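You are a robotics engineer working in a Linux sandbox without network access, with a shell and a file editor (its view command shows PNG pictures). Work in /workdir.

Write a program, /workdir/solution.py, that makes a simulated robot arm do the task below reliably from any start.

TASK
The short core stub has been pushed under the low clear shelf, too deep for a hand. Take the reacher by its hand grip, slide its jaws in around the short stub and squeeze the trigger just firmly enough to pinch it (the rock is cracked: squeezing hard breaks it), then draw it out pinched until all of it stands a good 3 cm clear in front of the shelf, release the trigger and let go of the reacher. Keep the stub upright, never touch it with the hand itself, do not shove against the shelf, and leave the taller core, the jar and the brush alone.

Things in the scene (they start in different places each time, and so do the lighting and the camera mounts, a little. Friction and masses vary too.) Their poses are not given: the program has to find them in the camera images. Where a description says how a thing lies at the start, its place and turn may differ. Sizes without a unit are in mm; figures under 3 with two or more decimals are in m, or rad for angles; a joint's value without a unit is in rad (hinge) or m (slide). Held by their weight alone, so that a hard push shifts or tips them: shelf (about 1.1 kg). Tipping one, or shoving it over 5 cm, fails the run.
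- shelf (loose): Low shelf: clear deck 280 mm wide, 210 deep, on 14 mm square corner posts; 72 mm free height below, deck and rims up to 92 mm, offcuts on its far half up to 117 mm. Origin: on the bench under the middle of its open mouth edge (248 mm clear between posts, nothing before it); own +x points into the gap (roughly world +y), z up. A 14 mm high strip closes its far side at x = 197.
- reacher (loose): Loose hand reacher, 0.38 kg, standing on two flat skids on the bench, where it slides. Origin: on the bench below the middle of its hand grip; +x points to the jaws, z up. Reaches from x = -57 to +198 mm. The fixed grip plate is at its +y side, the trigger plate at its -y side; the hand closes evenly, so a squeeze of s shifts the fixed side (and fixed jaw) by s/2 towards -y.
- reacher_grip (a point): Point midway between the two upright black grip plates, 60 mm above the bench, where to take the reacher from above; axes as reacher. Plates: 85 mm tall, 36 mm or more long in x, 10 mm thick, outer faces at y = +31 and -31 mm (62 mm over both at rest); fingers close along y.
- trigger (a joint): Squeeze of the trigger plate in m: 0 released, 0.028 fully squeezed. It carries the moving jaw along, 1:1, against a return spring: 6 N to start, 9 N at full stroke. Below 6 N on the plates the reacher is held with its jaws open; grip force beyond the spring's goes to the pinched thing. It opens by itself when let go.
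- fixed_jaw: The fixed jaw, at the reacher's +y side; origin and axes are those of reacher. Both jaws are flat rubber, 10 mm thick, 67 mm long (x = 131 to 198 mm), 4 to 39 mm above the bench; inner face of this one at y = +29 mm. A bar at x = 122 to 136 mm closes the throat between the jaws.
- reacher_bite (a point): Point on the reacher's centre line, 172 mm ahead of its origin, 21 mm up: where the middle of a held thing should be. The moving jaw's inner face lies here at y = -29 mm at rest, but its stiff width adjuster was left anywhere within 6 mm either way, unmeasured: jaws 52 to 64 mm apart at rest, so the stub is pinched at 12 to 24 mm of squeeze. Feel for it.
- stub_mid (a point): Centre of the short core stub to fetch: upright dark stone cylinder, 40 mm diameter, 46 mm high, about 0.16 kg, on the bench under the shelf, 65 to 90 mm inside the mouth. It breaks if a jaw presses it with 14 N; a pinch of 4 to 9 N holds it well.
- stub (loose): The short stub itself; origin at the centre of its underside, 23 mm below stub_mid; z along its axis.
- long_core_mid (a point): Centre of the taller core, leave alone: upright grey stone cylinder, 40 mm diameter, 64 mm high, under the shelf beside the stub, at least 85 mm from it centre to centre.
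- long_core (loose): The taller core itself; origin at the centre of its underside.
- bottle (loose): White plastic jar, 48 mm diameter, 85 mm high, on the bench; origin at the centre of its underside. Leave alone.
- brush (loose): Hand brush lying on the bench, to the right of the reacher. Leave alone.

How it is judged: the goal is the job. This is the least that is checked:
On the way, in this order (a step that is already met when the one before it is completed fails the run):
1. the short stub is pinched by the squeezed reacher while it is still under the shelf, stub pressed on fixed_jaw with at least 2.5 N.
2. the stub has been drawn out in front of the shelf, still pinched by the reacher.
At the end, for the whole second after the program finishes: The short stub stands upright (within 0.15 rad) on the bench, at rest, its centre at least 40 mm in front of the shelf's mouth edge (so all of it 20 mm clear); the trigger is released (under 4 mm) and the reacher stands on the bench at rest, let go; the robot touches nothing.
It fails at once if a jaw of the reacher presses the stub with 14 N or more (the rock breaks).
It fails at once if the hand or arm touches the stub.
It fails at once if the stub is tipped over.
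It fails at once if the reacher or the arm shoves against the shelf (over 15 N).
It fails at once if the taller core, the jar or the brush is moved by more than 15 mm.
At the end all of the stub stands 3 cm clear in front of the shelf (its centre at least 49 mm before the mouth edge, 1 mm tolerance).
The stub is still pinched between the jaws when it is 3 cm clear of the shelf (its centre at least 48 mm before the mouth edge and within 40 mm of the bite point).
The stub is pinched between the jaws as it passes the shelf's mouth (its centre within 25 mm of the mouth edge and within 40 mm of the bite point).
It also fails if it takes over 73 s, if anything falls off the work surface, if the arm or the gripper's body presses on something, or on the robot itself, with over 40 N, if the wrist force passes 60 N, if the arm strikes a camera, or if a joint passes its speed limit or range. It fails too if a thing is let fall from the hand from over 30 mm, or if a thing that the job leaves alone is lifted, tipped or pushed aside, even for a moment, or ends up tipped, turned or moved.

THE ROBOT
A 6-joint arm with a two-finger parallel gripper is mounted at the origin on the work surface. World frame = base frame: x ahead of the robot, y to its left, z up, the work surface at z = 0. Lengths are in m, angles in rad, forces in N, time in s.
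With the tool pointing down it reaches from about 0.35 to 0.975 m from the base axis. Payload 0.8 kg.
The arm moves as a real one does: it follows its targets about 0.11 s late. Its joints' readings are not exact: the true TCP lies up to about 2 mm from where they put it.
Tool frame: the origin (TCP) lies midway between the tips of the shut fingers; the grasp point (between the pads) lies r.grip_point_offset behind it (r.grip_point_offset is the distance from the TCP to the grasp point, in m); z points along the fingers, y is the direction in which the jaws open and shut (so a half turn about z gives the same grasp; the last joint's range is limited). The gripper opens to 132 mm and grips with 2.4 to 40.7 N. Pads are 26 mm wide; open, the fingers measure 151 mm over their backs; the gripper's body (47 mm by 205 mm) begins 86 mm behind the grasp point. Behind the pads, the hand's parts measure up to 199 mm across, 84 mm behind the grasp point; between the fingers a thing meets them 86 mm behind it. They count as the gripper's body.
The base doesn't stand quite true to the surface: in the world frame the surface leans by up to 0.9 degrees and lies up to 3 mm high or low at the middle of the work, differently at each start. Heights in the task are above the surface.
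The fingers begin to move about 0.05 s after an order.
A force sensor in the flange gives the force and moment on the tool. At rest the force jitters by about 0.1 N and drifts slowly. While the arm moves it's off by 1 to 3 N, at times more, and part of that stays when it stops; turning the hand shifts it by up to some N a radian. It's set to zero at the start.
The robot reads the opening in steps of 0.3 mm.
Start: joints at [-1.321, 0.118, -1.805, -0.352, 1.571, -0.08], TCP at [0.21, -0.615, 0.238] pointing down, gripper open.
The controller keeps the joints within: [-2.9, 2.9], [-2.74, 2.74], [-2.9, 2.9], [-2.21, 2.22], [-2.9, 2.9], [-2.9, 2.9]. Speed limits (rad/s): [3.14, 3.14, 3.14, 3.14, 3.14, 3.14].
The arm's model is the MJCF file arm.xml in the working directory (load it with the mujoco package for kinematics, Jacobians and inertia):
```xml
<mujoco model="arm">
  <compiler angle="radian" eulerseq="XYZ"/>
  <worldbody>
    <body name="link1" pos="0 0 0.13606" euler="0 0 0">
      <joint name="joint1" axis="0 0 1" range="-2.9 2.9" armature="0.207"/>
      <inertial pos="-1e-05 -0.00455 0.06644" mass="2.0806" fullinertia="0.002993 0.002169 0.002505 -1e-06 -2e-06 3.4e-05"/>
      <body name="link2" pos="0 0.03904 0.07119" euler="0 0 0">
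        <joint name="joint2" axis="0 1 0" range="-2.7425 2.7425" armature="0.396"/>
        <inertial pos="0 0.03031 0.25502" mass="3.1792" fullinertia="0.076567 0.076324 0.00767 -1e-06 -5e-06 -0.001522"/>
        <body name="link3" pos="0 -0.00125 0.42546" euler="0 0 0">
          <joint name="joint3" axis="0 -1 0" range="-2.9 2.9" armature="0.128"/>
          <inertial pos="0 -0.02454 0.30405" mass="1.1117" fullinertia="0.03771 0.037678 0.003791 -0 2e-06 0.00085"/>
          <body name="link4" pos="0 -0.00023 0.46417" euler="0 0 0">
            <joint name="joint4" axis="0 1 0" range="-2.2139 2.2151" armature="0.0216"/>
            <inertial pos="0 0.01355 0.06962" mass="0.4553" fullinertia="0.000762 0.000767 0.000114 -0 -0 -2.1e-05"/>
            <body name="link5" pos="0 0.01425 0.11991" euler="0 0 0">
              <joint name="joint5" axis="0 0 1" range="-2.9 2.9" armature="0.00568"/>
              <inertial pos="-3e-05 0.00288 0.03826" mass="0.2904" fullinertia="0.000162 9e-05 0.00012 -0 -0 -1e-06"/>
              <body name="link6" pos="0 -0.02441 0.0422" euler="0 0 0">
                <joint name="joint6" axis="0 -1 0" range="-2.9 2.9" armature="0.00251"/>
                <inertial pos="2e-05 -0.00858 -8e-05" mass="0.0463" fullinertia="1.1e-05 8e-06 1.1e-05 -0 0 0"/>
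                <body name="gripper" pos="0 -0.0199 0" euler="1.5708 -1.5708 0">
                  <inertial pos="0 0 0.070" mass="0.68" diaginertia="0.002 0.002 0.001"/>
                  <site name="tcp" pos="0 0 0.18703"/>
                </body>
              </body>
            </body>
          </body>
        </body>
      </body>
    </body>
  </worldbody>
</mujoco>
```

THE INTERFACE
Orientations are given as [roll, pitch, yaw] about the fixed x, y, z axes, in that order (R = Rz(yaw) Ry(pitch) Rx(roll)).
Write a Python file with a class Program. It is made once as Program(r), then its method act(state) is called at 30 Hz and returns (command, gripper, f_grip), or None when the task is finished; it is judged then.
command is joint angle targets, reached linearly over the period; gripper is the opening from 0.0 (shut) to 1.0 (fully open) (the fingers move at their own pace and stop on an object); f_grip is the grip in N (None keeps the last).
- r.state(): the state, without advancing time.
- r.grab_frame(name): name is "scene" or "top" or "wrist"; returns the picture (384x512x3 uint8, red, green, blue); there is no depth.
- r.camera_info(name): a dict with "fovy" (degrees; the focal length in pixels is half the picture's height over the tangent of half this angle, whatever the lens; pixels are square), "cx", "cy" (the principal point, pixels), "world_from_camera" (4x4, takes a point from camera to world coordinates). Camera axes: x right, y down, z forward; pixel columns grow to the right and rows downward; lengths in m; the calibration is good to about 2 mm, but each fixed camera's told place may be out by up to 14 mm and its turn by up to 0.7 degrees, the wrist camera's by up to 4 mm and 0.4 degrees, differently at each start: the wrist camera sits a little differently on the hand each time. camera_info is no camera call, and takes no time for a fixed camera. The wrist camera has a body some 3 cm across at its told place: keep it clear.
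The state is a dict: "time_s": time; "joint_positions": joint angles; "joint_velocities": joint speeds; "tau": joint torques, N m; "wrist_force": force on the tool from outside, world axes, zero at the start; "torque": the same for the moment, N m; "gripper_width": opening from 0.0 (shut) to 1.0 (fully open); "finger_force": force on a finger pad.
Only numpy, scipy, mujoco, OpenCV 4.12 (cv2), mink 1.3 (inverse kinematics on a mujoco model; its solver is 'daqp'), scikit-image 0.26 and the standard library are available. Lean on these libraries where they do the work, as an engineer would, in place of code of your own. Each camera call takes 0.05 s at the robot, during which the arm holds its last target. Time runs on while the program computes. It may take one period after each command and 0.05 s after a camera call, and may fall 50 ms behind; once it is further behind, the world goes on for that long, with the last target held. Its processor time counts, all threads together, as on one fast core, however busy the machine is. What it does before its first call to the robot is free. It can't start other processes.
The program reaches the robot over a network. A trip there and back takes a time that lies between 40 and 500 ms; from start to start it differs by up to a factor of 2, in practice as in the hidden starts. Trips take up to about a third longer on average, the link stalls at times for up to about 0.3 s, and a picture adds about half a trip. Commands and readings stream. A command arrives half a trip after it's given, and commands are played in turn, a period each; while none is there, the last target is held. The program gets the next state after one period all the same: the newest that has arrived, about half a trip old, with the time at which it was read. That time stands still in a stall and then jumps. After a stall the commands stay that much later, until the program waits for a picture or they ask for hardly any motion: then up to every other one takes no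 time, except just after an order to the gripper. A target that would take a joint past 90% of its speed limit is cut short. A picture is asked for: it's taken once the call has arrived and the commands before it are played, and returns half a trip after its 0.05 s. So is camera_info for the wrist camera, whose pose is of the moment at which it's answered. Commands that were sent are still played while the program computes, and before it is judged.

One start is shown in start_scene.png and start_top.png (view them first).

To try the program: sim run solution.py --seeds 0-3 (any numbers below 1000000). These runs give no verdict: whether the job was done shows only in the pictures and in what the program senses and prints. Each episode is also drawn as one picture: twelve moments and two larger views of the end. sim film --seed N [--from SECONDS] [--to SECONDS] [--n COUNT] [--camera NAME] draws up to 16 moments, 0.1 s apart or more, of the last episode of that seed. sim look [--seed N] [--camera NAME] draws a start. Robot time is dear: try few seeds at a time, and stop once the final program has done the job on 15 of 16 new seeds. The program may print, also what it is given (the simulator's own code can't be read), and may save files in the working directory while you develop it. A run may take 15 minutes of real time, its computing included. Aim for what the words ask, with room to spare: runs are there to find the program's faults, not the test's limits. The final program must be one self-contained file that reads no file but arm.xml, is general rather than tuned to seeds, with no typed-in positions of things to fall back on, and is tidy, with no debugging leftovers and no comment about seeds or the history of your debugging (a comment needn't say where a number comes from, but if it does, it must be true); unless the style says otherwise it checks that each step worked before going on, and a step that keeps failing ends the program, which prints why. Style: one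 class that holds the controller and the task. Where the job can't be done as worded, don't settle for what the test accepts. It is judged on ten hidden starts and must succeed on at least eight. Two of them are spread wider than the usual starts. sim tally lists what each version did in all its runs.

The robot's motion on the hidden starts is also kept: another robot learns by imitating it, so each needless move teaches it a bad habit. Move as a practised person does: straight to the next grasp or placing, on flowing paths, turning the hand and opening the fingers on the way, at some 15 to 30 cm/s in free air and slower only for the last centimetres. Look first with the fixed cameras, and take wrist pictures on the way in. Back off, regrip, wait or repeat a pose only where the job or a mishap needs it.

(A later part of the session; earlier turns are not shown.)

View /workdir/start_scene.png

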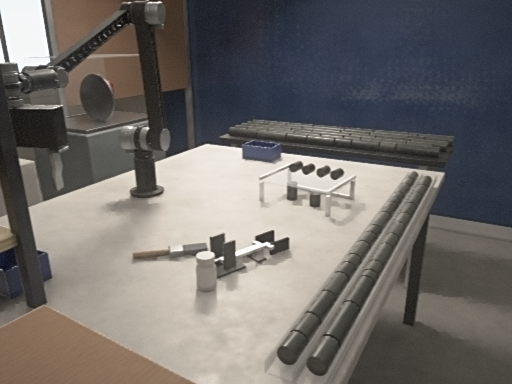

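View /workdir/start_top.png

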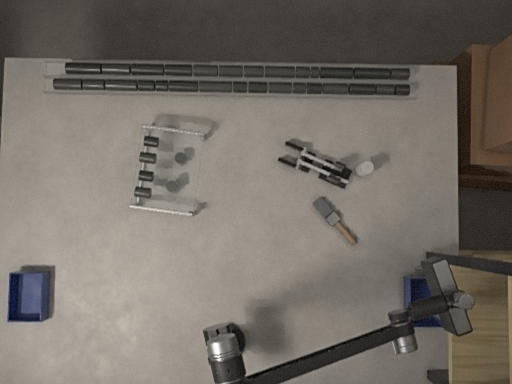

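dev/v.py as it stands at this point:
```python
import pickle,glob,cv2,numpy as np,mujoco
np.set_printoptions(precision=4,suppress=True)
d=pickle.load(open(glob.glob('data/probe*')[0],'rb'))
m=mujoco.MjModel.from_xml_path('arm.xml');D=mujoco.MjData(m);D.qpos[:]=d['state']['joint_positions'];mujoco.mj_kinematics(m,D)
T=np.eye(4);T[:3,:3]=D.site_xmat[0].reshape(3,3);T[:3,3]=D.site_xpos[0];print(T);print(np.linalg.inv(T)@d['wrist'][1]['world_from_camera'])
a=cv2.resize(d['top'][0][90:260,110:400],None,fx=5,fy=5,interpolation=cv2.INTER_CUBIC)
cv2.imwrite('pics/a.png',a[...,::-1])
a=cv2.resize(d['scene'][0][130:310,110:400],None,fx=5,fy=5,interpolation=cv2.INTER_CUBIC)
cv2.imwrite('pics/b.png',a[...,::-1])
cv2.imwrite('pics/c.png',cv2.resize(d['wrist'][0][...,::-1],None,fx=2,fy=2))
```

```bash
cd /workdir; cat > solution.py <<'E'
"""Fetch the short core stub from under the low shelf with the hand reacher.

The fixed cameras give the layout.  A wrist picture from above the reacher places the grasp; a
second one at the shelf's mouth shows jaws and stub together and aims the last stretch.  The hand
leans back while it holds the reacher, so that its camera looks along the reacher, under the deck.

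Things are found by matching the outlines of simple solids to the edges in a picture.
A thing's pose is (x, y, z, yaw, pitch, roll); the hand's is (x, y, z of the grasp point, yaw, lean).
"""
from itertools import product
from types import SimpleNamespace

import cv2
import mink
import mujoco
import numpy as np
from scipy.interpolate import BPoly
from scipy.optimize import least_squares
from scipy.spatial.transform import Rotation
from skimage.feature import peak_local_max

MM = 1e-3
PERIOD = 1 / 30

FULL_OPENING = 0.132
CLEAR_OPENING = 0.082     # clears the plates, yet fits between them and a jar standing close by
HOLD_OPENING = 0.058
HOLD_FORCE = 5.3          # below the trigger spring's preload, so the jaws stay open
PINCH_FORCE = 6.8         # on the stub, over and above the spring
LEAN = np.radians(33)
GRASP_HEIGHT = 0.064
HOVER_HEIGHT = 0.145
BUMP_FORCE = 25.0         # a change of wrist force that stops a move
TRIES = 3

PLATES_WIDTH = 0.062
TRIGGER_STROKE = 0.028
SPRING_FORCE = (6.0, 9.0)
REACHER_ENDS = (-0.057, 0.198)
REACHER_HALF_WIDTH = 0.041
JAW_GAP = 0.058           # at rest, with the width adjuster at its middle
BITE = 0.173
STANDOFF = 0.265          # from grip to stub when the last stretch is aimed
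DRAWN_CLEAR = 0.068       # of the stub's centre, in front of the mouth
WANTED_CLEAR = 0.050
PATH_MARGIN = 0.025

CORE_RADIUS, STUB_HEIGHT, TALL_HEIGHT = 0.020, 0.046, 0.064
JAR_RADIUS, JAR_HEIGHT = 0.024, 0.085

# Boxes in mm: (x0, x1, y0, y1, z0, z1) in the thing's own frame.
SKIDS = [(-53, 45.5, -35, 35, 0, 4), (84, 114, -35, 35, 0, 4)]
PLATES = [(-22, 22, 21, 31, 4, 85), (-18, 18, -31, -21, 6, 85)]
JAWS = [(131, 198, 29, 39, 4, 39), (131, 198, -39, -29, 4, 39)]
BARS = [(-57, 130, 7, 19, 8, 25), (-18, 130, -21, -10, 24, 37),
        (122, 137, 4, 39, 8, 25), (122, 137, -42, -10, 24, 38)]
OFFCUTS = [(144, 199, 68, 102, 80, 114), (146, 194, 13, 47, 80, 114),
           (145, 201, -47, -13, 80, 114), (147, 197, -102, -68, 80, 114)]


# ---------------------------------------------------------------- geometry

def box(limits):
    return np.array(list(product(*np.reshape(limits, (3, 2))))) * MM


def cylinder(radius, height):
    angles = np.linspace(0, 2 * np.pi, 28, endpoint=False)
    return np.array([(radius * np.cos(a), radius * np.sin(a), z) for z in (0, height) for a in angles])


def lying_cylinder(limits):
    """The cylinder along x that fills a box."""
    x0, x1, y0, y1, z0, z1 = np.multiply(limits, MM)
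    return cylinder((y1 - y0) / 2, x1 - x0)[:, ::-1] + (x0, (y0 + y1) / 2, (z0 + z1) / 2)


def rotation(pose):
    return Rotation.from_euler("ZYX", pose[3:6]).as_matrix()


def place(pose, points):
    return np.asarray(points) @ rotation(pose).T + pose[:3]


def relative(pose, points):
    return (np.asarray(points) - pose[:3]) @ rotation(pose)


def upright(position, yaw=0.0):
    return np.array([*position, yaw, 0.0, 0.0])


def direction(yaw):
    return np.array([np.cos(yaw), np.sin(yaw), 0.0])


def grid(xs, ys, z=0.0):
    return np.stack(np.meshgrid(xs, ys, [z], indexing="ij"), -1)[:, :, 0]


def span(reach, step):
    count = round(reach / step)
    return np.arange(-count, count + 1) * step


def clearances(poses, discs):
    """Gap between the reacher's footprint at each (x, y, yaw) and each disc (x, y, radius)."""
    dx, dy = (discs[None, :, k] - poses[:, None, k] for k in (0, 1))
    c, s = np.cos(poses[:, 2:]), np.sin(poses[:, 2:])
    along = np.abs(c * dx + s * dy - np.mean(REACHER_ENDS)) - np.ptp(REACHER_ENDS) / 2
    across = np.abs(c * dy - s * dx) - REACHER_HALF_WIDTH
    outside = np.hypot(np.maximum(along, 0), np.maximum(across, 0))
    return outside + np.minimum(np.maximum(along, across), 0) - discs[:, 2]


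def hand_solids(opening):
    """Fingers, their carriages and the gripper's body in the tool frame."""
    inner = opening / MM / 2
    parts = [(-24, 24, -103, 103, -140, -97)]
    for side in (-1, 1):
        parts += [(-13, 13, side * inner, side * (inner + 9), -97, 0),
                  (-20, 20, side * inner, side * (inner + 45), -97, -91)]
    return [box(part) for part in parts]


# ---------------------------------------------------------------- pictures

def make_view(picture, info, camera_pose, blockers=()):
    """A picture with its camera, its edges and the solids (world frame) that hide part of it."""
    rgb = picture.astype(np.float32)
    grey = cv2.GaussianBlur(rgb.mean(2), (0, 0), 0.7)
    log = np.log(grey + 10)
    edges = np.dstack([cv2.Sobel(log, cv2.CV_32F, *order, scale=1 / 8) for order in ((1, 0), (0, 1))])
    edges /= np.sqrt((edges ** 2).sum(2, keepdims=True) + 0.05 ** 2)
    return SimpleNamespace(rgb=rgb, grey=grey, log=log, edges=edges, pose=camera_pose,
                           focal=len(picture) / 2 / np.tan(np.radians(info["fovy"]) / 2),
                           centre=np.array([info["cx"], info["cy"]]), blockers=list(blockers))


def project(view, points):
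    seen = (points - view.pose[:3, 3]) @ view.pose[:3, :3]
    return seen[..., :2] / seen[..., 2:] * view.focal + view.centre


def sample(image, pixels):
    return cv2.remap(image, pixels.astype(np.float32), None, cv2.INTER_LINEAR,
                     borderMode=cv2.BORDER_REPLICATE)


def outline(view, pose, solids, covers=(), step=2.0):
    """Points on the free silhouettes of convex solids, in their own frame.

    Returns them with their outward normals in the picture and the index of their solid.
    A point that is hidden by, or seen against, another solid or a cover is left out.
    """
    shapes = [place(pose, solid) for solid in (*solids, *covers)] + view.blockers
    pixels = [project(view, shape) for shape in shapes]
    hulls = [cv2.convexHull(p.astype(np.float32), returnPoints=False)[:, 0] for p in pixels]
    sides = []
    for corners, hull in zip(pixels, hulls):
        run = corners[np.roll(hull, -1)] - corners[hull]
        length = np.linalg.norm(run, axis=1)
        sides.append((corners[hull], run[:, ::-1] * (1, -1) / length[:, None], length))
    points, normals, owners = [], [], []
    for index, (solid, hull, (_, outward, length)) in enumerate(zip(solids, hulls, sides)):
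        marks = np.r_[0, np.cumsum(length)]
        at = np.arange(step / 2, marks[-1], step)
        ring = solid[np.r_[hull, hull[0]]]
        points.append(np.column_stack([np.interp(at, marks, ring[:, k]) for k in range(3)]))
        normals.append(outward[np.searchsorted(marks, at) - 1])
        owners.append(np.full(len(at), index))
    points, normals, owners = map(np.concatenate, (points, normals, owners))
    at = project(view, place(pose, points))
    free = np.all((at > 3) & (at < np.array(view.grey.shape[::-1]) - 4), axis=1)
    for index, (corners, outward, _) in enumerate(sides):
        gap = (at @ outward.T - (corners * outward).sum(1)).max(1)
        free &= (gap > 1.0) | (owners == index)
    return points[free], normals[free], owners[free]


def agreement(view, pixels, normals, dark=True):
    """How well each row of outline pixels lies on edges, up to 1; `dark` asks for a dark inside."""
    across = np.einsum("ijk,jk->ij", sample(view.edges, pixels), normals.astype(np.float32))
    return (across * (np.abs(across) if dark else across)).sum(1) / max(len(normals), 12)


def scan(view, pose, solids, shifts, covers=(), dark=True, step=2.0):
    """The outline's agreement for each world shift of the pose."""
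    points, normals, _ = outline(view, pose, solids, covers, step)
    if not len(points):
        return np.zeros(len(shifts))
    return agreement(view, project(view, place(pose, points) + shifts[:, None]), normals, dark)


def align(view, pose, solids, covers=(), reach=26):
    """A copy of a fixed view, shifted so that the solids appear where the pose puts them."""
    points, normals, _ = outline(view, pose, solids, covers)
    shifts = grid(span(reach, 1), span(reach, 1)).reshape(-1, 3)[:, :2]
    scores = agreement(view, project(view, place(pose, points)) + shifts[:, None], normals)
    return SimpleNamespace(**{**vars(view), "centre": view.centre + shifts[scores.argmax()]})


def fit(view, start, spread, solids, covers=(), prior=None, slider=None, reaches=(4, 2.5, 2)):
    """Pull the outline of dark solids onto the picture's edges.

    The unknowns are the pose and, with `slider`, the y offset of that one solid.  `spread` is how
    far each may be expected to lie from `prior`.  Returns them and the outline's agreement.
    """
    prior = start if prior is None else prior
    values = np.array(start, float)

    def pixels(v):
        moved = points if slider is None else points + np.outer(owners == slider, (0, v[6], 0))
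        return project(view, place(v, moved))

    def residuals(v):
        misses = ((pixels(v) - found) * normals).sum(1)
        return np.r_[weights * misses / np.sqrt(1 + np.abs(misses) / 0.5), (v - prior) / spread]

    for reach in reaches:
        points, normals, owners = outline(view, values, solids, covers)
        if len(points) < 12:
            return values, 0.0
        steps = span(reach, 0.25)
        rays = pixels(values)[:, None] + steps[:, None] * normals[:, None]
        outer, inner = (sample(view.grey, rays + side * normals[:, None]) for side in (0.75, -0.75))
        best = ((outer - inner) * np.exp(-0.5 * (steps / reach) ** 2)).argmax(1)
        rows = np.arange(len(points))
        found = rays[rows, best]
        contrast = ((outer - inner) / (outer + inner + 20))[rows, best]
        weights = np.clip(contrast / 0.08, 0, 1) * (np.abs(steps[best]) < reach)
        values = least_squares(residuals, values, x_scale=spread, max_nfev=6).x
    return values, agreement(view, pixels(values)[None], normals)[0]


def match_plan(view, ground, dark_boxes, bright_boxes=()):
    """Rough pose of the thing whose plan of dark and bright boxes best matches the top view."""
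    cell = ground[1, 0, 0] - ground[0, 0, 0]
    limits = np.array(dark_boxes) * MM
    middle = np.array([(limits[:, 0].min() + limits[:, 1].max()) / 2, 0, 0])
    flat = sample(view.log, project(view, ground + (0, 0, limits[:, 4:].mean())))
    patch = grid(span(0.14, cell), span(0.14, cell))
    plan = np.zeros(patch.shape[:2], np.float32)
    for shade, boxes in ((-1, dark_boxes), (0, bright_boxes)):
        for part in boxes:
            corners = box(part)
            own = (patch + middle)[..., :2]
            inside = np.minimum(own - corners[0, :2], corners[-1, :2] - own).min(2)
            plan += (shade - plan) * np.clip(inside / cell + 0.5, 0, 1)
    half = len(plan) // 2
    best = (-np.inf, None)
    for yaw in np.arange(18, 163, 4):
        turned = cv2.warpAffine(plan, cv2.getRotationMatrix2D((half, half), float(yaw), 1), plan.shape)
        turned = cv2.GaussianBlur(turned, (0, 0), 1) - cv2.GaussianBlur(turned, (0, 0), 4)
        _, score, _, (col, row) = cv2.minMaxLoc(cv2.filter2D(flat, -1, turned))
        if score > best[0]:
            best = (score, upright(ground[row, col] - middle[0] * direction(np.radians(yaw)), np.radians(yaw)))
    return best[1]


class Program:
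    def __init__(self, r):
        self.r = r
        self.model = mujoco.MjModel.from_xml_path("arm.xml")
        self.arm = mink.Configuration(self.model)
        self.reading = mink.Configuration(self.model)
        self.tcp_task = mink.FrameTask("tcp", "site", position_cost=1.0, orientation_cost=0.5)
        self.limits = [mink.ConfigurationLimit(self.model)]
        self.black_parts = [box(part) for part in SKIDS + PLATES + JAWS]
        self.moving_jaw = len(self.black_parts) - 1
        self.metal_parts = [box(part) for part in BARS]
        self.offcuts = [lying_cylinder(part) for part in OFFCUTS]
        self.stub_shape = [cylinder(CORE_RADIUS, STUB_HEIGHT)]
        self.tall_shape = [cylinder(CORE_RADIUS, TALL_HEIGHT)]
        self.opening, self.force = FULL_OPENING, HOLD_FORCE
        self.state = None
        self.script = self.task()

    def act(self, state):
        self.state = state
        try:
            next(self.script)
        except StopIteration:
            return None
        except RuntimeError as reason:
            print(f"Stopped: {reason}")
            return None
        return self.arm.q.copy(), self.opening / FULL_OPENING, self.force

    # ------------------------------------------------------------ the task

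    def task(self):
        self.survey()
        self.read_hand()
        yield from self.take_reacher()
        yield from self.fetch_stub()
        yield from self.let_go()
        self.confirm()

    def take_reacher(self):
        for _ in range(TRIES):
            yield from self.move([self.over(self.reacher, HOVER_HEIGHT)], 0.30, 0.6, CLEAR_OPENING)
            if not self.sight_reacher():
                continue
            above, grasp = (self.over(self.reacher, z) for z in (HOVER_HEIGHT - 0.02, GRASP_HEIGHT))
            yield from self.move([above, above, grasp], 0.16, 0.4)
            self.opening = HOLD_OPENING
            yield from self.wait_for_fingers(lambda: self.state["finger_force"] > HOLD_FORCE / 2)
            if abs(self.width() - PLATES_WIDTH) < 0.004:
                self.rest_width = self.width()
                self.bench = self.reacher[2]
                return
            yield from self.let_go()
        raise RuntimeError("could not take the reacher by its grip")

    def fetch_stub(self):
        for _ in range(TRIES):
            yield from self.move(self.plan_slide(), 0.18, 0.45)
            if not self.sight_stub():
                continue
            yield from self.slide_in()
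            if (yield from self.pinch()) and (yield from self.draw_out()):
                return
            yield from self.work_fingers(self.rest_width, self.force, 0.4)
            yield from self.work_fingers(HOLD_OPENING, HOLD_FORCE, 0.3)
            back = STANDOFF - (self.stub - self.hand[:3]) @ direction(self.hand[3])
            yield from self.move([self.ahead(-max(back, 0))], 0.12, 0.4)
        yield from self.let_go()
        raise RuntimeError("could not find, pinch and draw out the stub")

    def slide_in(self):
        """Line the open jaws up with the stub while still short of it, then pass them round it."""
        between_jaws = place(self.reacher, (BITE, self.adjuster / 2, 0))
        end = self.hand + (*(self.stub - between_jaws)[:2], 0, 0, 0)
        along = np.r_[direction(self.reacher[3]), 0, 0]
        start = end - along * ((end - self.hand) @ along)
        yield from self.move([start, start, start, start, end], 0.09, 0.35)

    def pinch(self):
        """Squeeze until the stub stops the trigger; true if it stopped where it should."""
        squeeze = JAW_GAP - self.adjuster - 2 * CORE_RADIUS
        force = np.interp(squeeze, (0, TRIGGER_STROKE), SPRING_FORCE) + PINCH_FORCE
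        yield from self.work_fingers(self.rest_width - TRIGGER_STROKE - 0.002, force, 0.8)
        yield from self.wait_for_fingers(lambda: self.state["finger_force"] > force - 1)
        found = self.rest_width - self.width()
        return abs(found - squeeze) < 0.005 and found < TRIGGER_STROKE - 0.002

    def draw_out(self):
        """Pull the pinched stub clear of the mouth; true if the trigger has not closed further."""
        pinched = self.width()
        yield from self.move([self.ahead(-self.draw_length(self.hand[3]))], 0.13, 0.45)
        return self.width() > pinched - 0.002

    def let_go(self):
        yield from self.hold(0.1)
        yield from self.work_fingers(CLEAR_OPENING, self.force, 0.5)
        yield from self.wait_for_fingers(lambda: self.width() > CLEAR_OPENING - 0.008, settle=False)
        if self.width() < PLATES_WIDTH + 0.004:
            raise RuntimeError("the fingers did not open")
        self.force = HOLD_FORCE
        yield from self.move([self.hand + (0, 0, HOVER_HEIGHT - GRASP_HEIGHT, 0, 0)], 0.18, 0.35)

    def confirm(self):
        """Look that the stub stands between the open jaws, clear of the shelf."""
        view = self.wrist_view()
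        reacher, _ = self.fit_reacher(view, self.held_pose())
        view.blockers += [place(reacher, part) for part in self.black_parts + self.metal_parts]
        stub, score = self.find_core(view, place(reacher, (BITE, 0, 0)), self.stub_shape, 0.025, 0.012)
        clear = -relative(self.shelf, stub)[0]
        if score < 0.4 or clear < WANTED_CLEAR:
            raise RuntimeError("the stub is not seen standing clear of the shelf")
        print(f"Done: the stub's centre stands {clear / MM:.0f} mm in front of the shelf.")

    # ------------------------------------------------------------ seeing

    def fixed_view(self, name):
        info = self.r.camera_info(name)
        return make_view(self.r.grab_frame(name), info, info["world_from_camera"])

    def wrist_view(self):
        picture = self.r.grab_frame("wrist")
        self.state = self.r.state()
        tool = self.tool_frame(self.state)
        hand = [part @ tool[:3, :3].T + tool[:3, 3] for part in hand_solids(self.width())]
        return make_view(picture, self.wrist_info, tool @ self.wrist_mount, hand)

    def survey(self):
        """Find the reacher, the shelf, the cores and what is in the way, with the fixed cameras."""
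        top, scene = self.fixed_view("top"), self.fixed_view("scene")
        ground = grid(np.arange(0.25, 0.95, 0.004), np.arange(-0.6, 0.6, 0.004))
        spread = np.array([0.01, 0.01, 1e-4, 0.1, 1e-4, 1e-4])
        self.reacher, score = fit(top, match_plan(top, ground, SKIDS + JAWS, BARS), spread,
                                  self.black_parts, self.metal_parts, reaches=(2.5, 1.5))
        if score < 0.4:
            raise RuntimeError("the reacher is not in sight")
        self.shelf, score = fit(top, match_plan(top, ground, OFFCUTS), spread, self.offcuts,
                                reaches=(2.5, 1.5))
        if score < 0.4:
            raise RuntimeError("the shelf is not in sight")
        self.find_cores(top, align(scene, self.shelf, self.offcuts))
        scene = align(scene, self.reacher, self.black_parts, self.metal_parts)
        clutter = self.find_clutter(top, ground)
        self.obstacles = np.vstack([clutter, self.find_jar(top, scene, ground, clutter)])

    def find_cores(self, top, scene):
        """The pair of places under the shelf that best explains a short and a tall core."""
        spots = place(self.shelf, grid(np.arange(0.04, 0.125, 0.003), span(0.105, 0.003)).reshape(-1, 3))
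        middle = spots.mean(0)
        short, tall = (sum(scan(view, upright(middle), shape, spots - middle, step=1.5) for view in (top, scene))
                       for shape in (self.stub_shape, self.tall_shape))
        a, b = np.argsort(-short)[:400], np.argsort(-tall)[:400]
        apart = np.linalg.norm(spots[a, None] - spots[b], axis=2) > 0.075
        i, j = np.unravel_index(np.argmax((short[a, None] + tall[b]) * apart), apart.shape)
        if not apart[i, j] or min(short[a[i]], tall[b[j]]) < 0.3:
            raise RuntimeError("the two cores are not in sight under the shelf")
        self.stub, self.tall = spots[a[i]], spots[b[j]]

    def is_known(self, spots):
        """Which spots lie at the reacher or the shelf."""
        discs = np.column_stack([spots[:, :2], np.zeros(len(spots))])
        at_reacher = clearances(self.reacher[None, [0, 1, 3]], discs)[0] < 0.02
        own = relative(self.shelf, spots)
        return at_reacher | ((np.abs(own[:, 0] - 0.105) < 0.14) & (np.abs(own[:, 1]) < 0.17))

    def find_clutter(self, top, ground):
        """Discs (x, y, radius) over the brush, found by its wooden handle, and over black things."""
        rgb = cv2.GaussianBlur(sample(top.rgb, project(top, ground + (0, 0, 0.015))), (0, 0), 0.8)
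        grey = rgb.mean(2)
        warmth = (rgb[..., 0] - rgb[..., 2]) / (grey + 10)
        count, labels = cv2.connectedComponents((warmth > np.median(warmth) + 0.18).astype(np.uint8))
        discs = []
        for label in range(1, count):
            handle = ground[labels == label]
            if not 40 < len(handle) < 300:
                continue
            axis = np.linalg.svd(handle - handle.mean(0), full_matrices=False)[2][0]
            ends = handle.mean(0) + np.outer((1, -1), axis)[:, None] * np.arange(0.09, 0.14, 0.01)[:, None]
            head = (1, -1)[sample(top.grey, project(top, ends)).mean(1).argmin()]
            discs += [(*(handle.mean(0) + head * at * axis)[:2], 0.024 if at > 0.04 else 0.013)
                      for at in np.arange(-0.04, 0.141, 0.015)]
        black = ground[::5, ::5][grey[::5, ::5] < 0.42 * np.median(grey)]
        discs += [(x, y, 0.015) for x, y, _ in black[~self.is_known(black)]]
        return np.reshape(discs, (-1, 3))

    def find_jar(self, top, scene, ground, clutter):
        """The jar as a disc: round spots from above, of which the side view picks one."""
        shape = [cylinder(JAR_RADIUS, JAR_HEIGHT)]
        lid = [cylinder(JAR_RADIUS - 0.002, 0.001) + (0, 0, JAR_HEIGHT)]
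        near = ground[:, ground[0, :, 1] < self.shelf[1]]
        middle = near.mean((0, 1))
        roundness = scan(top, upright(middle), lid, near.reshape(-1, 3) - middle, dark=False)
        peaks = peak_local_max(roundness.reshape(near.shape[:2]), min_distance=4, num_peaks=120)
        spots = near[tuple(peaks.T)]
        gaps = np.linalg.norm(spots[:, None, :2] - clutter[:, :2], axis=2) - clutter[:, 2]
        spots = spots[~self.is_known(spots) & np.all(gaps > JAR_RADIUS, axis=1)][:10]
        jitter = grid(span(0.012, 0.003), span(0.016, 0.008)).reshape(-1, 3)
        scores = [scan(top, upright(spot), lid, np.zeros((1, 3)), dark=False)[0]
                  + scan(scene, upright(spot), shape, jitter, dark=False).max() for spot in spots]
        return np.reshape([(*spots[k, :2], JAR_RADIUS) for k in np.argsort(scores)[-1:]], (-1, 3))

    def sight_reacher(self):
        """Fix the reacher from above, and carry the top camera's error over to the other things."""
        view = self.wrist_view()
        shifts = grid(span(0.042, 0.003), span(0.042, 0.003)).reshape(-1, 3)
        scores = scan(view, self.reacher, self.black_parts, shifts, self.metal_parts, step=5)
        start = np.r_[self.reacher[:3] + shifts[scores.argmax()], self.reacher[3:], 0]
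        spread = np.array([0.01, 0.01, 0.005, 0.05, 0.008, 0.008, 0.005])
        found, score = fit(view, start, spread, self.black_parts, self.metal_parts,
                           slider=self.moving_jaw, reaches=(6, 4, 2.5, 2))
        if score < 0.4:
            self.reacher[:2] = start[:2]
            return False
        error = found[:3] - self.reacher[:3]
        self.shelf[:3] += error
        self.stub, self.tall = self.stub + error, self.tall + error
        self.obstacles[:, :2] += error[:2]
        self.reacher, self.adjuster = found[:6], np.clip(found[6], -0.006, 0.006)
        return True

    def fit_reacher(self, view, guess):
        parts = list(self.black_parts)
        parts[self.moving_jaw] = parts[self.moving_jaw] + (0, self.adjuster, 0)
        spread = np.array([0.005, 0.005, 0.003, 0.05, 0.02, 0.02])
        return fit(view, guess, spread, parts, self.metal_parts, reaches=(8, 5, 3, 2))

    def find_core(self, view, guess, shape, along, across):
        """Position and agreement of a core near `guess`, searched along and across the hand's heading."""
        shifts = place(upright((0, 0, 0), self.hand[3]),
                       grid(span(along, 0.003), span(across, 0.0015)).reshape(-1, 3))
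        start = guess + shifts[scan(view, upright(guess), shape, shifts).argmax()]
        spread = np.array([0.01, 0.01, 0.0015, 1e-4, 1e-4, 1e-4])
        found, score = fit(view, upright(start), spread, shape, reaches=(2.5, 2))
        return found[:3], score

    def sight_stub(self):
        """See how the reacher sits in the hand and where the stub is; true if it is straight ahead."""
        view = self.wrist_view()
        reacher, score = self.fit_reacher(view, self.held_pose())
        if score < 0.4:
            return False
        self.reacher = reacher
        view.blockers += [place(reacher, part) for part in self.black_parts + self.metal_parts]
        guess = np.r_[self.stub[:2], place(reacher, box(SKIDS[1])[::2].mean(0))[2]]
        stub, as_stub = self.find_core(view, guess, self.stub_shape, 0.03, 0.03)
        tall, as_tall = self.find_core(view, guess, self.tall_shape, 0.03, 0.03)
        if as_tall > as_stub:
            self.stub, self.tall = self.tall, tall
            return False
        if as_stub < 0.4:
            return False
        self.stub = stub
        return abs(relative(reacher, stub)[1]) < 0.02

    # ------------------------------------------------------------ planning

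    def over(self, pose, height):
        return np.array([pose[0], pose[1], pose[2] + height, pose[3], LEAN])

    def ahead(self, distance):
        return self.hand + np.r_[distance * direction(self.hand[3]), 0, 0]

    def held_pose(self):
        return upright((*self.hand[:2], self.bench), self.hand[3])

    def draw_length(self, yaw):
        return (relative(self.shelf, self.stub)[0] + DRAWN_CLEAR) / np.cos(yaw - self.shelf[3])

    def plan_slide(self):
        """Control points of a short slide that ends facing the stub and keeps clear of everything.

        The final heading is chosen with it, so that there is also room to reach in and draw out.
        """
        start = self.hand[[0, 1, 3]]
        sides = place(self.shelf, grid(np.arange(0.007, 0.2, 0.03), (-0.131, 0.131)).reshape(-1, 3))
        discs = np.vstack([self.obstacles, [(x, y, 0.01) for x, y, _ in sides], [(*self.tall[:2], CORE_RADIUS)]])
        discs = discs[np.linalg.norm(discs[:, :2] - (start[:2] + self.stub[:2]) / 2, axis=1) < 0.5]
        with_stub = np.vstack([discs, [(*self.stub[:2], CORE_RADIUS)]])
        basis = BPoly(np.eye(5)[:, None], (0, 1))(np.linspace(0, 1, 24))

        def facing(yaw, distance):
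            return np.r_[(self.stub - distance * direction(yaw))[:2], yaw]

        def controls(v):
            return np.vstack([start, v[:-1].reshape(-1, 3), facing(v[-1], STANDOFF)])

        def gaps(v):
            stroke = [facing(v[-1], d) for d in (BITE, BITE + self.draw_length(v[-1]))]
            return (clearances(basis @ controls(v), with_stub).min(1), clearances(np.array(stroke), discs).min(1))

        def residuals(v):
            path = basis @ controls(v)
            nose = np.column_stack([np.cos(path[:, 2]), np.sin(path[:, 2])])
            travel = [np.diff(path[:, :2] + at * nose, axis=0).ravel() for at in REACHER_ENDS]
            sliding, working = (np.maximum(PATH_MARGIN - gap, 0) for gap in gaps(v))
            return np.r_[*travel, 4 * sliding, 4 * working, 0.12 * (v[-1] - self.shelf[3])]

        end = facing(self.shelf[3], STANDOFF)
        inner = np.linspace(start, end, 5)[1:-1]
        inner[1:] = facing(self.shelf[3], STANDOFF + 0.05)
        best = least_squares(residuals, np.r_[inner.ravel(), end[2]], max_nfev=25,
                             x_scale=np.r_[np.tile((1, 1, 6), 3), 6]).x
        sliding, working = gaps(best)
        if sliding.min() < min(0.004, sliding[0] - 0.002) or working.min() < 0.004:
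            raise RuntimeError("there is no clear way for the reacher to the stub")
        return [(x, y, self.hand[2], yaw, LEAN) for x, y, yaw in controls(best)[1:]]

    # ------------------------------------------------------------ control

    def width(self):
        return self.state["gripper_width"] * FULL_OPENING

    def tool_frame(self, state):
        self.reading.update(state["joint_positions"])
        return self.reading.get_transform_frame_to_world("tcp", "site").as_matrix()

    def read_hand(self):
        """Note where the hand starts and how the camera sits on it."""
        self.wrist_info = self.r.camera_info("wrist")
        self.state = self.r.state()
        tool = self.tool_frame(self.state)
        self.wrist_mount = np.linalg.inv(tool) @ self.wrist_info["world_from_camera"]
        self.arm.update(self.state["joint_positions"])
        yaw = np.arctan2(-tool[1, 0], -tool[0, 0])
        self.hand = np.r_[tool[:3, 3] - self.r.grip_point_offset * tool[:3, 2], yaw,
                          np.arcsin(tool[:3, 2] @ direction(yaw))]

    def command(self, hand):
        """Set the joint targets for a hand pose; the camera's side of the hand is the rear."""
        self.hand = hand
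        turn = Rotation.from_euler("ZY", (hand[3], np.pi - hand[4])).as_matrix()
        tcp = hand[:3] + self.r.grip_point_offset * turn[:, 2]
        self.tcp_task.set_target(mink.SE3.from_rotation_and_translation(mink.SO3.from_matrix(turn), tcp))
        for _ in range(2):
            step = mink.solve_ik(self.arm, [self.tcp_task], 1.0, "daqp", damping=1e-6, limits=self.limits)
            self.arm.integrate_inplace(step, 1.0)
        if np.linalg.norm(self.tcp_task.compute_error(self.arm)[:3]) > 0.005:
            raise RuntimeError("the way leads out of the arm's reach")

    def move(self, controls, speed, ramp, opening=None):
        """Follow the Bezier curve from the hand's pose through `controls`, easing in and out."""
        path = BPoly(np.vstack([self.hand, *controls])[:, None], (0, 1))(np.linspace(0, 1, 200))
        marks = np.r_[0, np.cumsum(np.linalg.norm(np.diff(path, axis=0) * (1, 1, 1, 0.2, 0.2), axis=1))]
        duration = max(marks[-1] / speed + ramp, 2 * ramp)
        times = np.arange(PERIOD / 2, duration, PERIOD)
        pace = np.sin(np.pi / 2 * np.clip(np.minimum(times, duration - times) / ramp, 0, 1)) ** 2
        first_opening, first_force = self.opening, self.state["wrist_force"]
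        for share in np.cumsum(pace) / pace.sum():
            self.command(np.array([np.interp(share * marks[-1], marks, column) for column in path.T]))
            if opening is not None:
                self.opening = np.interp(share, (0, 0.7), (first_opening, opening))
            yield
            if np.linalg.norm(self.state["wrist_force"] - first_force) > BUMP_FORCE:
                raise RuntimeError("the hand has run into something")

    def hold(self, duration):
        for _ in range(round(duration / PERIOD)):
            yield

    def work_fingers(self, opening, force, duration):
        ramp = np.linspace((self.opening, self.force), (opening, force), round(duration / PERIOD) + 1)
        for self.opening, self.force in ramp[1:]:
            yield

    def wait_for_fingers(self, arrived, settle=True, timeout=2.0):
        """Wait until fresh readings show `arrived()` and, with `settle`, fingers that stand still."""
        last_time, last_width = self.state["time_s"], self.width()
        for _ in range(round(timeout / PERIOD)):
            yield
            if not settle and arrived():
                return
            if self.state["time_s"] > last_time + 0.06:
                if arrived() and abs(self.width() - last_width) < 0.0005:
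                    return
                last_time, last_width = self.state["time_s"], self.width()
E
cat > dev/looks.py <<'E'
import sys;sys.path.insert(0,'.')
import pickle,glob,time,solution as S
from solution import *
np.set_printoptions(precision=3,suppress=True,linewidth=180)
d=pickle.load(open(glob.glob('data/probe*')[0],'rb'))
class R:
    grip_point_offset=.0115
    def __init__(s,k): s.k=k
    def camera_info(s,n): return d[n][1]
    def grab_frame(s,n): return cv2.imread(f'looks/{n}_{s.k}.png')[...,::-1]
al=S.align;V=[];SC=[]
def al2(*a,**k):
    v=al(*a,reach=40);V.append(v);return v
S.align=al2
f0=S.fit
def f2(*a,**k):
    r=f0(*a,**k);SC.append(r[1]);return r
S.fit=f2
def draw(im,v,pose,sol,col,k,cov=()):
    for p in project(v,place(pose,outline(v,pose,sol,cov)[0])): cv2.circle(im,tuple(((p+.5)*k).astype(int)),1,col,-1)
A=[];B=[]
for s in range(int(sys.argv[1]),int(sys.argv[2])+1):
    p=Program(R(s));V.clear();SC.clear();t=time.process_time()
    try: p.survey()
    except RuntimeError as e: print(s,e,SC);continue
    t=time.process_time()-t;p.hand=p.over(p.reacher,.06);t1=time.process_time()
    try: C=p.plan_slide()
    except RuntimeError as e: print(s,e);C=[p.hand]
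    print(s,np.array(SC),'t %.2f %.2f'%(t,time.process_time()-t1),relative(p.shelf,p.stub)[:2],relative(p.shelf,p.tall)[:2],'dyaw %.1f'%np.degrees(C[-1][3]-p.shelf[3]),len(p.obstacles))
    top=p.fixed_view('top');k=2;im=cv2.resize(top.rgb,None,fx=k,fy=k,interpolation=cv2.INTER_CUBIC).clip(0,255).astype(np.uint8)
    for h in BPoly(np.vstack([p.hand,*C])[:,None],(0,1))(np.linspace(0,1,6))[1:]:
        cv2.polylines(im,[((project(top,place(upright((*h[:2],0),h[3]),[(-.057,-.041,0),(.198,-.041,0),(.198,.041,0),(-.057,.041,0)]))+.5)*k).astype(np.int32)],True,(0,120,255),1)
    draw(im,top,upright(p.stub),p.stub_shape,(255,0,0),k);draw(im,top,p.shelf,[box((0,207,130,138,90,92)),box((0,207,-138,-130,90,92))],(255,255,0),k)
    draw(im,top,upright(p.tall),p.tall_shape,(0,255,0),k)
    for x,y,r in p.obstacles: cv2.circle(im,tuple(((project(top,np.array([x,y,.04]))+.5)*k).astype(int)),int(r/.0034*k),(255,0,255),1)
    A.append(im[140:540,160:880])
    k=4;v=V[0];im=cv2.resize(v.rgb,None,fx=k,fy=k,interpolation=cv2.INTER_CUBIC).clip(0,255).astype(np.uint8)
    draw(im,v,p.shelf,p.offcuts,(255,255,0),k);draw(im,v,upright(p.stub),p.stub_shape,(255,0,0),k);draw(im,v,upright(p.tall),p.tall_shape,(0,255,0),k)
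    c=(project(v,(p.stub+p.tall)/2)*k).astype(int);B.append(im[c[1]-190:c[1]+50,c[0]-150:c[0]+170])
def sheet(I,n,f):
    I=I+[I[0]*0]*(-len(I)%n);cv2.imwrite(f,np.vstack([np.hstack(I[k:k+n]) for k in range(0,len(I),n)])[...,::-1])
sheet(A[:12],3,'pics/a.png');sheet(B,5,'pics/b.png')
if A[12:]: sheet(A[12:24],3,'pics/c.png')
E
OMP_NUM_THREADS=1 python dev/looks.py 1 24
```

View /workdir/pics/a.png

View /workdir/pics/b.png

```text
Traceback (most recent call last):
  File "/workdir/dev/looks.py", line 24, in <module>
    try: p.survey()
         ~~~~~~~~^^
  File "/workdir/solution.py", line 404, in survey
    self.obstacles = np.vstack([clutter, self.find_jar(top, scene, ground, clutter)])
                                         ~~~~~~~~~~~~~^^^^^^^^^^^^^^^^^^^^^^^^^^^^^
  File "/workdir/solution.py", line 452, in find_jar
    roundness = scan(top, upright(middle), lid, near.reshape(-1, 3) - middle, dark=False)
  File "/workdir/solution.py", line 193, in scan
    return agreement(view, project(view, place(pose, points) + shifts[:, None]), normals, dark)
  File "/workdir/solution.py", line 184, in agreement
    across = np.einsum("ijk,jk->ij", sample(view.edges, pixels), normals.astype(np.float32))
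                                     ~~~~~~^^^^^^^^^^^^^^^^^^^^
  File "/workdir/solution.py", line 147, in sample
    return cv2.remap(image, pixels.astype(np.float32), None, cv2.INTER_LINEAR,
           ~~~~~~~~~^^^^^^^^^^^^^^^^^^^^^^^^^^^^^^^^^^^^^^^^^^^^^^^^^^^^^^^^^^
cv2.error: OpenCV(4.12.0) /io/opencv/modules/imgproc/src/imgwarp.cpp:1713: error: (-215:Assertion failed) dst.cols < SHRT_MAX && dst.rows < SHRT_MAX && src.cols < SHRT_MAX && src.rows < SHRT_MAX in function 'remap'
```

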